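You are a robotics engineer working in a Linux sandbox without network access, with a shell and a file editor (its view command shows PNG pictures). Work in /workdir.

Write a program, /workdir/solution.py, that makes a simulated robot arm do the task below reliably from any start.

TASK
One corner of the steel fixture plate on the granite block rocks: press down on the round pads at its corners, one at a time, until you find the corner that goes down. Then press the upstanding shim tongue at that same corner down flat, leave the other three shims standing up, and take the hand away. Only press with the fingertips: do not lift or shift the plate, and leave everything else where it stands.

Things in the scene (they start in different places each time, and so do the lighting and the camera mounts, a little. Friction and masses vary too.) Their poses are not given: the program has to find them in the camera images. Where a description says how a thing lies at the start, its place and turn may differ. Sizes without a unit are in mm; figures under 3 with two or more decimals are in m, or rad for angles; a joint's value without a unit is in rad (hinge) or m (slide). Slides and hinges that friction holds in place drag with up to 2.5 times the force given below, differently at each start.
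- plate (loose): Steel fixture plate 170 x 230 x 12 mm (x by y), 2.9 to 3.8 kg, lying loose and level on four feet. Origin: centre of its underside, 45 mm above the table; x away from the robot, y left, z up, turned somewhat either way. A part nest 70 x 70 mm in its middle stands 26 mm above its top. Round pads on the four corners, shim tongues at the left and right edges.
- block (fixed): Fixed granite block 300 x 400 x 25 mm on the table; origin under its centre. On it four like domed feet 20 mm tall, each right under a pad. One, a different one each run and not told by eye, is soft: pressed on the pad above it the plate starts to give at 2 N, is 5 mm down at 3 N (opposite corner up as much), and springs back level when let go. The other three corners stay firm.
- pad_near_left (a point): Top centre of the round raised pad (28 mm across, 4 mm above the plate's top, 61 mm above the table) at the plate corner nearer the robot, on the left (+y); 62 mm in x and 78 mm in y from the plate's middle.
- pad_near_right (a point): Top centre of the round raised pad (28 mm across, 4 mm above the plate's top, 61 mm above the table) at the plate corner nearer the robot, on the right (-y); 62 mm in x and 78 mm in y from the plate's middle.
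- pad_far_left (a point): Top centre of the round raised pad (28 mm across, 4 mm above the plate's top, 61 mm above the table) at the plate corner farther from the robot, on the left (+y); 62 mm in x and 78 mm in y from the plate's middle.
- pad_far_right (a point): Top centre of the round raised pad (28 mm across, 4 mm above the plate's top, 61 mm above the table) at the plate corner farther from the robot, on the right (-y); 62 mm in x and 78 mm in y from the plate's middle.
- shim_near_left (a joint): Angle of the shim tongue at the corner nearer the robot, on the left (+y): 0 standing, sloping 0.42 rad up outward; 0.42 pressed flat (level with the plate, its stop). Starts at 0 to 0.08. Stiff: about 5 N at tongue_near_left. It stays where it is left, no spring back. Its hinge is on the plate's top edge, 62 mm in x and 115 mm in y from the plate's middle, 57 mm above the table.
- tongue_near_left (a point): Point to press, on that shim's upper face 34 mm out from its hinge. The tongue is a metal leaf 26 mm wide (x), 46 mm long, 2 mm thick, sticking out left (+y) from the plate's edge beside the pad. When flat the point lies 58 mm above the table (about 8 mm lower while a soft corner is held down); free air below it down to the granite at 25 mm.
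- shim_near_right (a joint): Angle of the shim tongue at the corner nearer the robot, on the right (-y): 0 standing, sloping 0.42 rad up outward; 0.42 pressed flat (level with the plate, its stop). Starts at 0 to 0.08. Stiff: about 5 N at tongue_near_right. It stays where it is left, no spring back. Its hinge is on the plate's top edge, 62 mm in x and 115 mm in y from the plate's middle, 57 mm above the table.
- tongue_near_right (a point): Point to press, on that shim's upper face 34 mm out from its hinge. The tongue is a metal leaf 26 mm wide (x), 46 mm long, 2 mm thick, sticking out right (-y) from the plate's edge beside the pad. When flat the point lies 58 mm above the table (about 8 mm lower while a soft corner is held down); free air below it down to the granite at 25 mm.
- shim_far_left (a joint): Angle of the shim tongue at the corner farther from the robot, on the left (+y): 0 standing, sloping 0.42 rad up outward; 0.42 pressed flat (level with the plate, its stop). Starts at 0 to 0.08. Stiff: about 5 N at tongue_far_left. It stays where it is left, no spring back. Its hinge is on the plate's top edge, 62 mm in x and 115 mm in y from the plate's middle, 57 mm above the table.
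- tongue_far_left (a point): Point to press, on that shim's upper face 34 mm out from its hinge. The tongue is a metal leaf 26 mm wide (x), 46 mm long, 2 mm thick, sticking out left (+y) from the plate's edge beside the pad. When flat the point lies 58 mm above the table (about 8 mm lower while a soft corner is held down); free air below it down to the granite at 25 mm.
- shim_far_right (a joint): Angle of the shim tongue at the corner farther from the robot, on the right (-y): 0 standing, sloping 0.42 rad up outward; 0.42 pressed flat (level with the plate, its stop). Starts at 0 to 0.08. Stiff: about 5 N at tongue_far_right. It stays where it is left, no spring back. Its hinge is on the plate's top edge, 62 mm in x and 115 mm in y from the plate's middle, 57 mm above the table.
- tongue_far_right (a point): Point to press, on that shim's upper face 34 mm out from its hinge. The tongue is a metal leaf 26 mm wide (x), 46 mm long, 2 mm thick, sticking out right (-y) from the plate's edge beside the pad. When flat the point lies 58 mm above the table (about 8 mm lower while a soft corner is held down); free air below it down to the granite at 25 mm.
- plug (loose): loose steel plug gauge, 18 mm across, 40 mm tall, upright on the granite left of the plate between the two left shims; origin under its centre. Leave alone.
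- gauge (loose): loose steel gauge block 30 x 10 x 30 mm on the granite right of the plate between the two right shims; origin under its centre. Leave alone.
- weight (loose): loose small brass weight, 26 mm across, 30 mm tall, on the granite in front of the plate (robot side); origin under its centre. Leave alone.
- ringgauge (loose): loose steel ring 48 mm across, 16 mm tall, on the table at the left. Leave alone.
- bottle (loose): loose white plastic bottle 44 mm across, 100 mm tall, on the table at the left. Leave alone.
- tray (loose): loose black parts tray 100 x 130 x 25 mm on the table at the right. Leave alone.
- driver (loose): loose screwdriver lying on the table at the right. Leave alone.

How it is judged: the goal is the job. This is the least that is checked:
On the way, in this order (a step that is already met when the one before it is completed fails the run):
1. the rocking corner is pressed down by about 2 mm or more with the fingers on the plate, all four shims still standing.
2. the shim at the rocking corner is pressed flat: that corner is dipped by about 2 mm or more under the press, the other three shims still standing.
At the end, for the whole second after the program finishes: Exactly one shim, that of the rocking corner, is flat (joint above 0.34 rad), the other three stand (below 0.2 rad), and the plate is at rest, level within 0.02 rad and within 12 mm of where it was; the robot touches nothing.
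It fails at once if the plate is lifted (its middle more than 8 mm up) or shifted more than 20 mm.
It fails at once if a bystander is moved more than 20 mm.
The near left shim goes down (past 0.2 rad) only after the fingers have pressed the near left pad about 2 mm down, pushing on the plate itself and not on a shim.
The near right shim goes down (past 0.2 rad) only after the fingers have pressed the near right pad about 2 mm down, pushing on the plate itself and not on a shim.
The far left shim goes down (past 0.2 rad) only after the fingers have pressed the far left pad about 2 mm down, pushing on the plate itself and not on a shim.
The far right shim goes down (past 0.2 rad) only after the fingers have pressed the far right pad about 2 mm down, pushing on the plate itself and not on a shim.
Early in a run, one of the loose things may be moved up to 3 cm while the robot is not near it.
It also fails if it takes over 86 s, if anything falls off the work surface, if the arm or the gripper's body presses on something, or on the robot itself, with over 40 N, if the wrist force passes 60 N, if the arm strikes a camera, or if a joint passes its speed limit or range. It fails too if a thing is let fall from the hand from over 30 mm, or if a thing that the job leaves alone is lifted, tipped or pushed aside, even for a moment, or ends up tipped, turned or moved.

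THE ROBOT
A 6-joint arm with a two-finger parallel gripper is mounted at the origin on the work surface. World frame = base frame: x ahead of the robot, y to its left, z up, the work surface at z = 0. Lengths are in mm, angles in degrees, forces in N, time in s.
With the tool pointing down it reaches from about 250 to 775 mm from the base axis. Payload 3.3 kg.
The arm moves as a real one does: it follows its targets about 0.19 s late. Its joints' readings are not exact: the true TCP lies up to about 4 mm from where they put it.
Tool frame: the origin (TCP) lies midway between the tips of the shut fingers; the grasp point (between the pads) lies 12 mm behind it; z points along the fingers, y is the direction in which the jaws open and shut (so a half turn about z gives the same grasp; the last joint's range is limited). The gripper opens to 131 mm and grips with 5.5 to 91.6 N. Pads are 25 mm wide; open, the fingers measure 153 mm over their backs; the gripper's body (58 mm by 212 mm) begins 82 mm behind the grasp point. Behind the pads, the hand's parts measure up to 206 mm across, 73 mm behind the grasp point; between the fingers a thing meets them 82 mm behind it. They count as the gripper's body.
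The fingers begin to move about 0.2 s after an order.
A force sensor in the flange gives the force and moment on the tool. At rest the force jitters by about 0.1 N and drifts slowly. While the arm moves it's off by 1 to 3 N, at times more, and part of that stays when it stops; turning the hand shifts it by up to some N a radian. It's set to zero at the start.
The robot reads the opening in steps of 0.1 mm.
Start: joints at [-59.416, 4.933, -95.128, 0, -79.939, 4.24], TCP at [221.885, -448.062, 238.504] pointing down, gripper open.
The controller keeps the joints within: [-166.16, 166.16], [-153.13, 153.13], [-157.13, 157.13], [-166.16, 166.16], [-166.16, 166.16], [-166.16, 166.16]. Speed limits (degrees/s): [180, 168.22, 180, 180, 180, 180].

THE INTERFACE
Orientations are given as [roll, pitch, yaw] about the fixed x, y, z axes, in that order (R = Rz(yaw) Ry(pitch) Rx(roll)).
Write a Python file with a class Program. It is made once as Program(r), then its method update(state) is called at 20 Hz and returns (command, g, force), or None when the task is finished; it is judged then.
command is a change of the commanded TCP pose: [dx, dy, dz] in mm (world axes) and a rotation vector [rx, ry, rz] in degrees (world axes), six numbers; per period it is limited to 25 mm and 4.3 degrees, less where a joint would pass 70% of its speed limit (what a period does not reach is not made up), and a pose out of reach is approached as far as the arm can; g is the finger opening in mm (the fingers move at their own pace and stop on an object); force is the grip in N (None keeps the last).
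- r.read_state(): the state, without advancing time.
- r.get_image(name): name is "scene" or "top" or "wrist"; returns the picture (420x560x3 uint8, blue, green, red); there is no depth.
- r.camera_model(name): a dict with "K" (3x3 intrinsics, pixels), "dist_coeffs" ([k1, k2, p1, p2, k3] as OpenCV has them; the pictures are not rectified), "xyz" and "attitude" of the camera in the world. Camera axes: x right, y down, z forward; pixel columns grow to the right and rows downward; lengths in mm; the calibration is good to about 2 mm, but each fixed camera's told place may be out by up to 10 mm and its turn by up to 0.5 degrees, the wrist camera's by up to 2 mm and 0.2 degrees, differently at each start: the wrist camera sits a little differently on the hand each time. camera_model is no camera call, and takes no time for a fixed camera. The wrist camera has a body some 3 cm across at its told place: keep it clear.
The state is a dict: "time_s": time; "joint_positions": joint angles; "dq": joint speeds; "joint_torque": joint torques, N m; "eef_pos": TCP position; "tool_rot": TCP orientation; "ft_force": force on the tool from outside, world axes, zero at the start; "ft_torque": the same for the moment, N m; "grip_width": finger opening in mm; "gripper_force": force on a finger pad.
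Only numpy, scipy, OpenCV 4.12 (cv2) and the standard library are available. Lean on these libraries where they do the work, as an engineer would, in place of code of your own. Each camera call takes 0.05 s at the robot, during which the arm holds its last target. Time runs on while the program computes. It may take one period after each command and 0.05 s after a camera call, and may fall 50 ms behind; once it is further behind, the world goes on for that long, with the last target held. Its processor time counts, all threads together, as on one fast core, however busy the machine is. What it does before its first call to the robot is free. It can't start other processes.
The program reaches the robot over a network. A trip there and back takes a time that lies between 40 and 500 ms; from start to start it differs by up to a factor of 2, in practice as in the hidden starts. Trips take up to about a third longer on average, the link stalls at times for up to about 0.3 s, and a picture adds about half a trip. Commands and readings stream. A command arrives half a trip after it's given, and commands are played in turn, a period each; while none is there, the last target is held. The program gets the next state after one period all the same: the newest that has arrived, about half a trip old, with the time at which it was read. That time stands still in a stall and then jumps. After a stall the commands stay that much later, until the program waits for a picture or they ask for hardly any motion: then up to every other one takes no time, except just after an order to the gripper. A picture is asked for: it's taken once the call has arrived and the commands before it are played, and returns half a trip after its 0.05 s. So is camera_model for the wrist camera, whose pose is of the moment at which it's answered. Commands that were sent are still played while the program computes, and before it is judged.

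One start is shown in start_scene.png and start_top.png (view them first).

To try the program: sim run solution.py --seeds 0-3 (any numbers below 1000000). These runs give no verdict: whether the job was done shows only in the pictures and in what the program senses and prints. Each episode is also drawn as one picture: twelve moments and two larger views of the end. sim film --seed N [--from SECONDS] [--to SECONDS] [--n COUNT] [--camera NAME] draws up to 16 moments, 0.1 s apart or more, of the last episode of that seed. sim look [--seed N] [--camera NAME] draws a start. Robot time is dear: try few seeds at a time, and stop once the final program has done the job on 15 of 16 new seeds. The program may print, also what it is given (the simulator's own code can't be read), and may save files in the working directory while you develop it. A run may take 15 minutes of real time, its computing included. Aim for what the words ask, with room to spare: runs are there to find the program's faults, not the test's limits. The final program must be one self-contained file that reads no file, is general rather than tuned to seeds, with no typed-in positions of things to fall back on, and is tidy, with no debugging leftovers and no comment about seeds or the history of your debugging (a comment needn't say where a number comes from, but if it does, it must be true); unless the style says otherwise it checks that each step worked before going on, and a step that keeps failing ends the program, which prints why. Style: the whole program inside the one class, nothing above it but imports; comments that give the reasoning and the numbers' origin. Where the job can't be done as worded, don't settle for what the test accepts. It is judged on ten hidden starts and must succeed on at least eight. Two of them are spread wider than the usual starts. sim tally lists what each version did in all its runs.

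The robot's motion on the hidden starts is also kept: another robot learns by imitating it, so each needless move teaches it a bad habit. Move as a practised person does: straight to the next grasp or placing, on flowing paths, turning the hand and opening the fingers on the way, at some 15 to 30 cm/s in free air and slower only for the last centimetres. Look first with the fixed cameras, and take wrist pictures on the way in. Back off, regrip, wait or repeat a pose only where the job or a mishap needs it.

View /workdir/start_scene.png

View /workdir/start_top.png

```bash
cd /workdir; ls -la; sim --help; sim run --help; nproc
```

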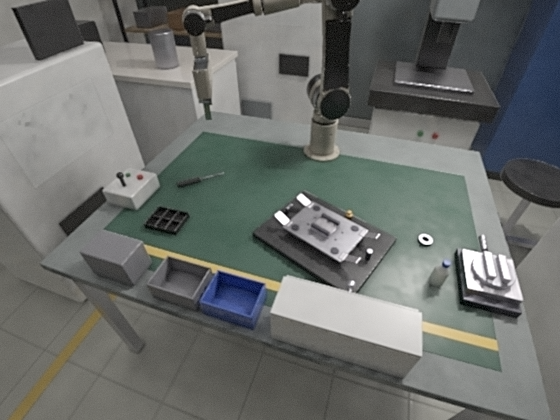

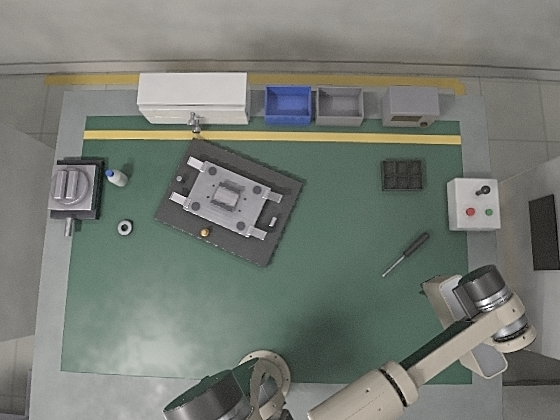

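```text
total 688
drwxr-xr-x  3 agent agent   4096 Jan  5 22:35 .
drwxr-xr-x 23 root  root    4096 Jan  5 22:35 ..
drwxr-xr-x  2 agent agent   4096 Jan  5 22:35 pics
-rw-r--r--  1 agent agent 340937 Jan  1  1970 start_scene.png
-rw-r--r--  1 agent agent 344605 Jan  1  1970 start_top.png
usage: sim [-h] {run,look,film,tally} ...

positional arguments:
  {run,look,film,tally}

options:
  -h, --help            show this help message and exit
usage: sim run [-h] [--seeds SEEDS] [--film] program

positional arguments:
  program

options:
  -h, --help     show this help message and exit
  --seeds SEEDS
  --film
4
```

```bash
cd /workdir; sim look --help; sim film --help; for s in 0 1 2 3 4 5; do sim look --seed $s --camera top; done; sim look --seed 0 --camera wrist; ls pics; python3 -c "import cv2,scipy;print(cv2.__version__,scipy.__version__)"
```

```text
usage: sim look [-h] [--seed SEED] [--camera CAMERA]

options:
  -h, --help       show this help message and exit
  --seed SEED
  --camera CAMERA
usage: sim film [-h] [--seed SEED] [--from START] [--to STOP] [--n N]
                [--camera CAMERA]

options:
  -h, --help       show this help message and exit
  --seed SEED
  --from START
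  --to STOP
  --n N
  --camera CAMERA
picture: /workdir/pics/look_1.png
picture: /workdir/pics/look_2.png
picture: /workdir/pics/look_3.png
picture: /workdir/pics/look_4.png
picture: /workdir/pics/look_5.png
picture: /workdir/pics/look_6.png
picture: /workdir/pics/look_7.png
look_1.png
look_2.png
look_3.png
look_4.png
look_5.png
look_6.png
look_7.png
4.12.0 1.16.1
```

```bash
cd /workdir; python3 -c "
import cv2,numpy as np
I=[cv2.imread(f'pics/look_{i}.png') for i in range(1,8)]
print([i.shape for i in I])
cv2.imwrite('m.png',np.vstack([np.hstack(I[:3]),np.hstack(I[3:6])]))"
```

View /workdir/m.png

View /workdir/pics/look_7.png

```text
[(420, 560, 3), (420, 560, 3), (420, 560, 3), (420, 560, 3), (420, 560, 3), (420, 560, 3), (420, 560, 3)]
```

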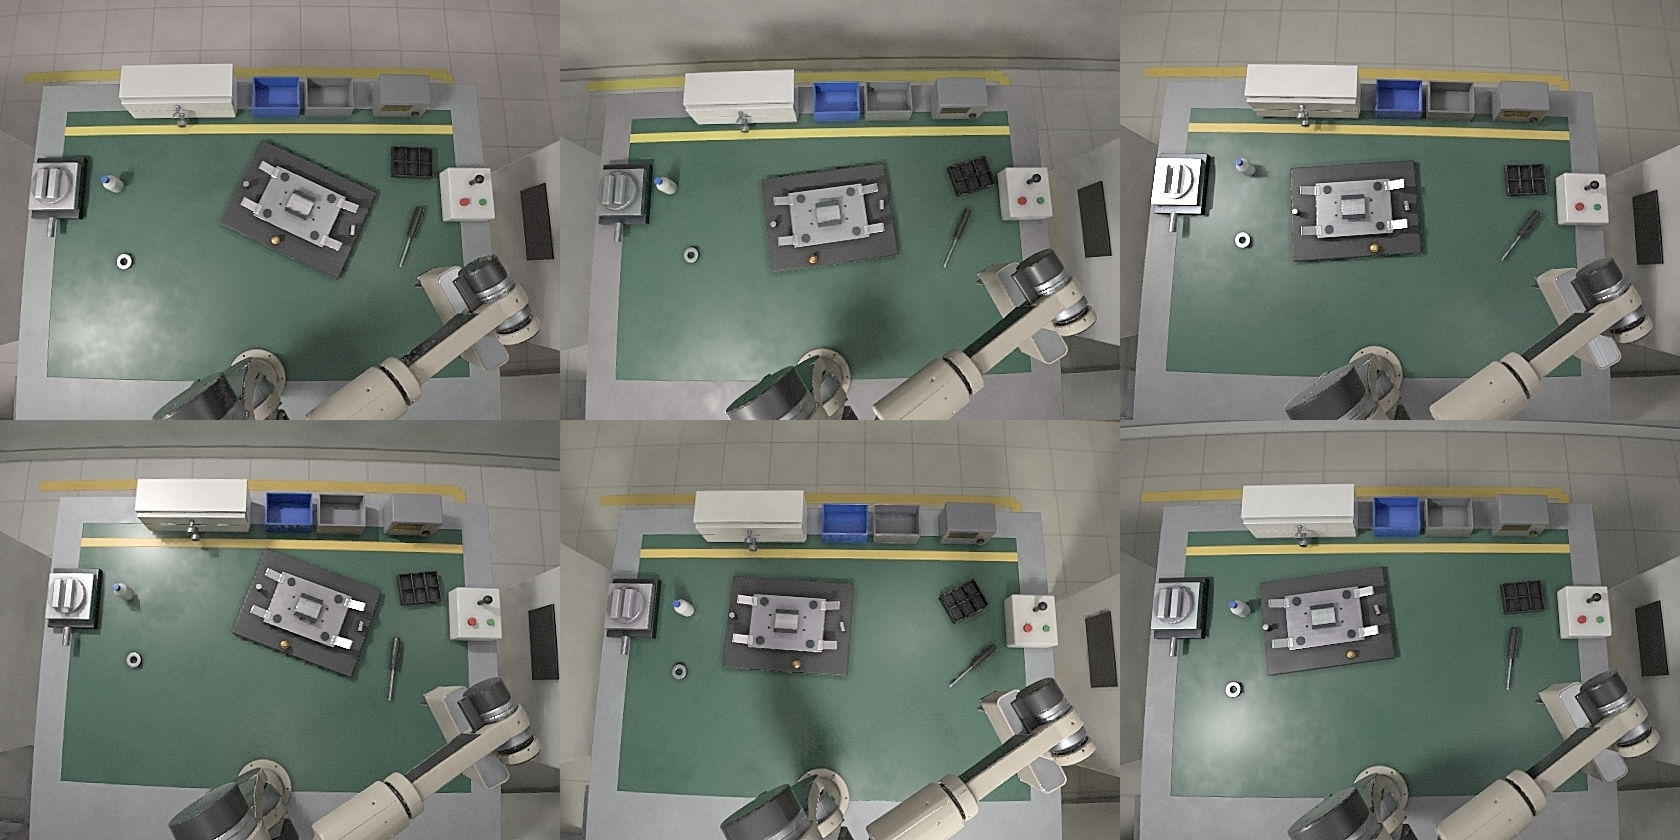

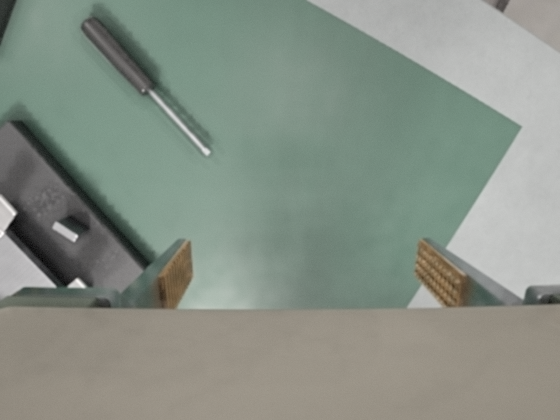

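```bash
cd /workdir; mkdir -p data; cat > grab.py <<'E'
import numpy as np, cv2, pickle, time, os
class Program:
    def __init__(s,r):
        s.r=r
    def update(s,st):
        r=s.r; d={'st':st}
        print(st)
        for n in ('top','scene','wrist'):
            d[n]=(r.get_image(n),r.camera_model(n)); print(n,d[n][1], r.read_state()['time_s'])
        pickle.dump(d,open('/workdir/data/g_%d.pkl'%(int(abs(d['top'][1]['xyz'][0])*1000)),'wb'))
        return None
E
sim run grab.py --seeds 0-3; ls data
```

```text
seed 0: ran (2.81 s)
  peaks (forces smoothed over 0.04 s; joint_speed as a share of its limit): {'wrist_N': 0.03, 'joint_speed': 0.0}
  printed:
    {'time_s': 0.0, 'joint_positions': array([-5.94159620e+01,  4.95546431e+00, -9.51558784e+01,  6.56009332e-03,
           -7.99391834e+01,  4.23925138e+00]), 'dq': array([ 0.03847697, -0.01192628, -0.08669778, -0.0010302 ,  0.01853061,
            0.02798644]), 'joint_torque': array([ 8.36823076e-03, -2.20375506e+01,  1.91249751e+01, -9.82531873e-01,
            9.60364297e-03,  4.89724719e-03]), 'eef_pos': array([ 221.80154813, -447.84861973,  238.07991133]), 'tool_rot': array([-1.79997294e+02,  5.08653236e-02, -6.36563610e+01]), 'ft_force': array([0., 0., 0.]), 'ft_torque': array([-2.92566605e-05, -4.11650560e-04,  2.49011705e-04]), 'gripper_force': 0.0, 'grip_width': 131.192}
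    top {'K': array([[383.34100515,   0.        , 278.98891604],
           [  0.        , 383.34100515, 209.43650575],
           [  0.        ,   0.        ,   1.        ]]), 'dist_coeffs': array([-0.07518065,  0.        ,  0.        ,  0.        ,  0.        ]), 'xyz': array([ 324.73612381,  -64.81367389, 1200.25680714]), 'attitude': array([-1.70914618e+02, -8.52604790e-02, -9.05818911e+01])} 0.3083
    scene {'K': array([[302.43085315,   0.        , 280.05520501],
           [  0.        , 302.43085315, 207.85422388],
           [  0.        ,   0.        ,   1.        ]]), 'dist_coeffs': array([-0.05045876,  0.        ,  0.        ,  0.        ,  0.        ]), 'xyz': array([1264.19734364,  199.18595605,  804.55993927]), 'attitude': array([-132.05331322,   -0.58806756,  108.4077876 ])} 0.7333
    wrist {'K': array([[334.88438777,   0.        , 276.92561475],
           [  0.        , 334.88438777, 209.33806914],
           [  0.        ,   0.        ,   1.        ]]), 'dist_coeffs': array([-0.05445118,  0.        ,  0.        ,  0.        ,  0.        ]), 'xyz': array([ 268.92407091, -508.876695  ,  421.37977818]), 'attitude': array([ 1.65575244e+02, -3.95088252e-02, -1.53666013e+02])} 1.3833
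seed 1: ran (3.08 s)
  peaks (forces smoothed over 0.04 s; joint_speed as a share of its limit): {'wrist_N': 0.03, 'joint_speed': 0.0}
  printed:
    {'time_s': 0.0, 'joint_positions': array([-5.94156727e+01,  4.95572940e+00, -9.51562818e+01,  6.27217032e-03,
           -7.99391017e+01,  4.24001647e+00]), 'dq': array([ 0.01015039,  0.00804198, -0.08065621,  0.01431323,  0.09735463,
            0.06372808]), 'joint_torque': array([ 1.09649712e-02, -2.20532531e+01,  1.91309017e+01, -9.80753550e-01,
            2.28360544e-02,  1.12585511e-02]), 'eef_pos': array([ 221.80095977, -447.8460662 ,  238.07458359]), 'tool_rot': array([-1.79997621e+02,  5.14295618e-02, -6.36567866e+01]), 'ft_force': array([0., 0., 0.]), 'ft_torque': array([0.00477126, 0.00318066, 0.00179786]), 'gripper_force': 0.0, 'grip_width': 131.192}
    top {'K': array([[383.34100515,   0.        , 278.98891604],
           [  0.        , 383.34100515, 209.43650575],
           [  0.        ,   0.        ,   1.        ]]), 'dist_coeffs': array([-0.07518065,  0.        ,  0.        ,  0.        ,  0.        ]), 'xyz': array([ 302.28299576,  -52.73118833, 1218.14022654]), 'attitude': array([-170.40328953,    0.38684298,  -91.13308384])} 0.35
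    scene {'K': array([[302.43085315,   0.        , 280.05520501],
           [  0.        , 302.43085315, 207.85422388],
           [  0.        ,   0.        ,   1.        ]]), 'dist_coeffs': array([-0.05045876,  0.        ,  0.        ,  0.        ,  0.        ]), 'xyz': array([1268.72122525,  178.94058034,  762.35452496]), 'attitude': array([-131.22299466,   -0.50473994,  106.47039592])} 0.8167
    wrist {'K': array([[334.88438777,   0.        , 276.92561475],
           [  0.        , 334.88438777, 209.33806914],
           [  0.        ,   0.        ,   1.        ]]), 'dist_coeffs': array([-0.05445118,  0.        ,  0.        ,  0.        ,  0.        ]), 'xyz': array([ 268.92451052, -508.8765156 ,  421.37995819]), 'attitude': array([ 1.65575236e+02, -3.95040626e-02, -1.53666027e+02])} 1.6333
seed 2: ran (3.43 s)
  peaks (forces smoothed over 0.04 s; joint_speed as a share of its limit): {'wrist_N': 0.03, 'joint_speed': 0.0}
  printed:
    {'time_s': 0.0, 'joint_positions': array([-5.94152834e+01,  4.95573930e+00, -9.51560957e+01,  6.53311938e-03,
           -7.99394164e+01,  4.24024854e+00]), 'dq': array([ 0.00504222, -0.01753297, -0.01962808,  0.03079744,  0.07750639,
           -0.00213353]), 'joint_torque': array([ 8.41124848e-03, -2.20638085e+01,  1.91245071e+01, -9.82770591e-01,
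            1.06902015e-02, -8.51833820e-03]), 'eef_pos': array([ 221.80506256, -447.84328188,  238.07578158]), 'tool_rot': array([-1.79997375e+02,  5.15867585e-02, -6.36566749e+01]), 'ft_force': array([0., 0., 0.]), 'ft_torque': array([-7.32443167e-05,  6.93160428e-04,  5.22707740e-04]), 'gripper_force': 0.0, 'grip_width': 131.192}
    top {'K': array([[383.34100515,   0.        , 278.98891604],
           [  0.        , 383.34100515, 209.43650575],
           [  0.        ,   0.        ,   1.        ]]), 'dist_coeffs': array([-0.07518065,  0.        ,  0.        ,  0.        ,  0.        ]), 'xyz': array([ 317.2189599 ,  -37.68880435, 1227.91862605]), 'attitude': array([-170.58627724,   -1.50572189,  -89.21001679])} 0.4
    scene {'K': array([[302.43085315,   0.        , 280.05520501],
           [  0.        , 302.43085315, 207.85422388],
           [  0.        ,   0.        ,   1.        ]]), 'dist_coeffs': array([-0.05045876,  0.        ,  0.        ,  0.        ,  0.        ]), 'xyz': array([1282.22387629,  208.56579348,  786.36332201]), 'attitude': array([-131.54294114,    0.82189939,  108.50341   ])} 1.0
    wrist {'K': array([[334.88438777,   0.        , 276.92561475],
           [  0.        , 334.88438777, 209.33806914],
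           [  0.        ,   0.        ,   1.        ]]), 'dist_coeffs': array([-0.05445118,  0.        ,  0.        ,  0.        ,  0.        ]), 'xyz': array([ 268.92605195, -508.87540995,  421.37961337]), 'attitude': array([ 1.65575247e+02, -3.95078173e-02, -1.53666026e+02])} 1.9583
seed 3: ran (3.22 s)
  peaks (forces smoothed over 0.04 s; joint_speed as a share of its limit): {'wrist_N': 0.03, 'joint_speed': 0.0}
  printed:
    {'time_s': 0.0, 'joint_positions': array([-5.94155639e+01,  4.95568725e+00, -9.51563846e+01,  6.50024745e-03,
           -7.99387124e+01,  4.23986406e+00]), 'dq': array([-0.00170369,  0.02128767, -0.04119397,  0.03895146,  0.04459377,
            0.00748591]), 'joint_torque': array([-1.61111297e-03, -2.20815426e+01,  1.91218094e+01, -9.69336242e-01,
            1.63408980e-02, -1.60984055e-03]), 'eef_pos': array([ 221.80379298, -447.84631689,  238.07391651]), 'tool_rot': array([-1.79997373e+02,  5.11184751e-02, -6.36565653e+01]), 'ft_force': array([0., 0., 0.]), 'ft_torque': array([-0.00375615,  0.00058832,  0.00286341]), 'gripper_force': 0.0, 'grip_width': 131.192}
    top {'K': array([[383.34100515,   0.        , 278.98891604],
           [  0.        , 383.34100515, 209.43650575],
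           [  0.        ,   0.        ,   1.        ]]), 'dist_coeffs': array([-0.07518065,  0.        ,  0.        ,  0.        ,  0.        ]), 'xyz': array([ 329.78323953,  -54.23803857, 1227.98512496]), 'attitude': array([-172.40110869,    0.28038658,  -88.66025212])} 0.375
    scene {'K': array([[302.43085315,   0.        , 280.05520501],
           [  0.        , 302.43085315, 207.85422388],
           [  0.        ,   0.        ,   1.        ]]), 'dist_coeffs': array([-0.05045876,  0.        ,  0.        ,  0.        ,  0.        ]), 'xyz': array([1282.7492433 ,  194.02843124,  787.92777415]), 'attitude': array([-131.75478206,    0.44240067,  108.09476298])} 0.8917
    wrist {'K': array([[334.88438777,   0.        , 276.92561475],
           [  0.        , 334.88438777, 209.33806914],
           [  0.        ,   0.        ,   1.        ]]), 'dist_coeffs': array([-0.05445118,  0.        ,  0.        ,  0.        ,  0.        ]), 'xyz': array([ 268.9246873 , -508.87644918,  421.37997298]), 'attitude': array([ 1.65575240e+02, -3.95069831e-02, -1.53666024e+02])} 1.7583
4 run
g_302282.pkl
g_317218.pkl
g_324736.pkl
g_329783.pkl
```

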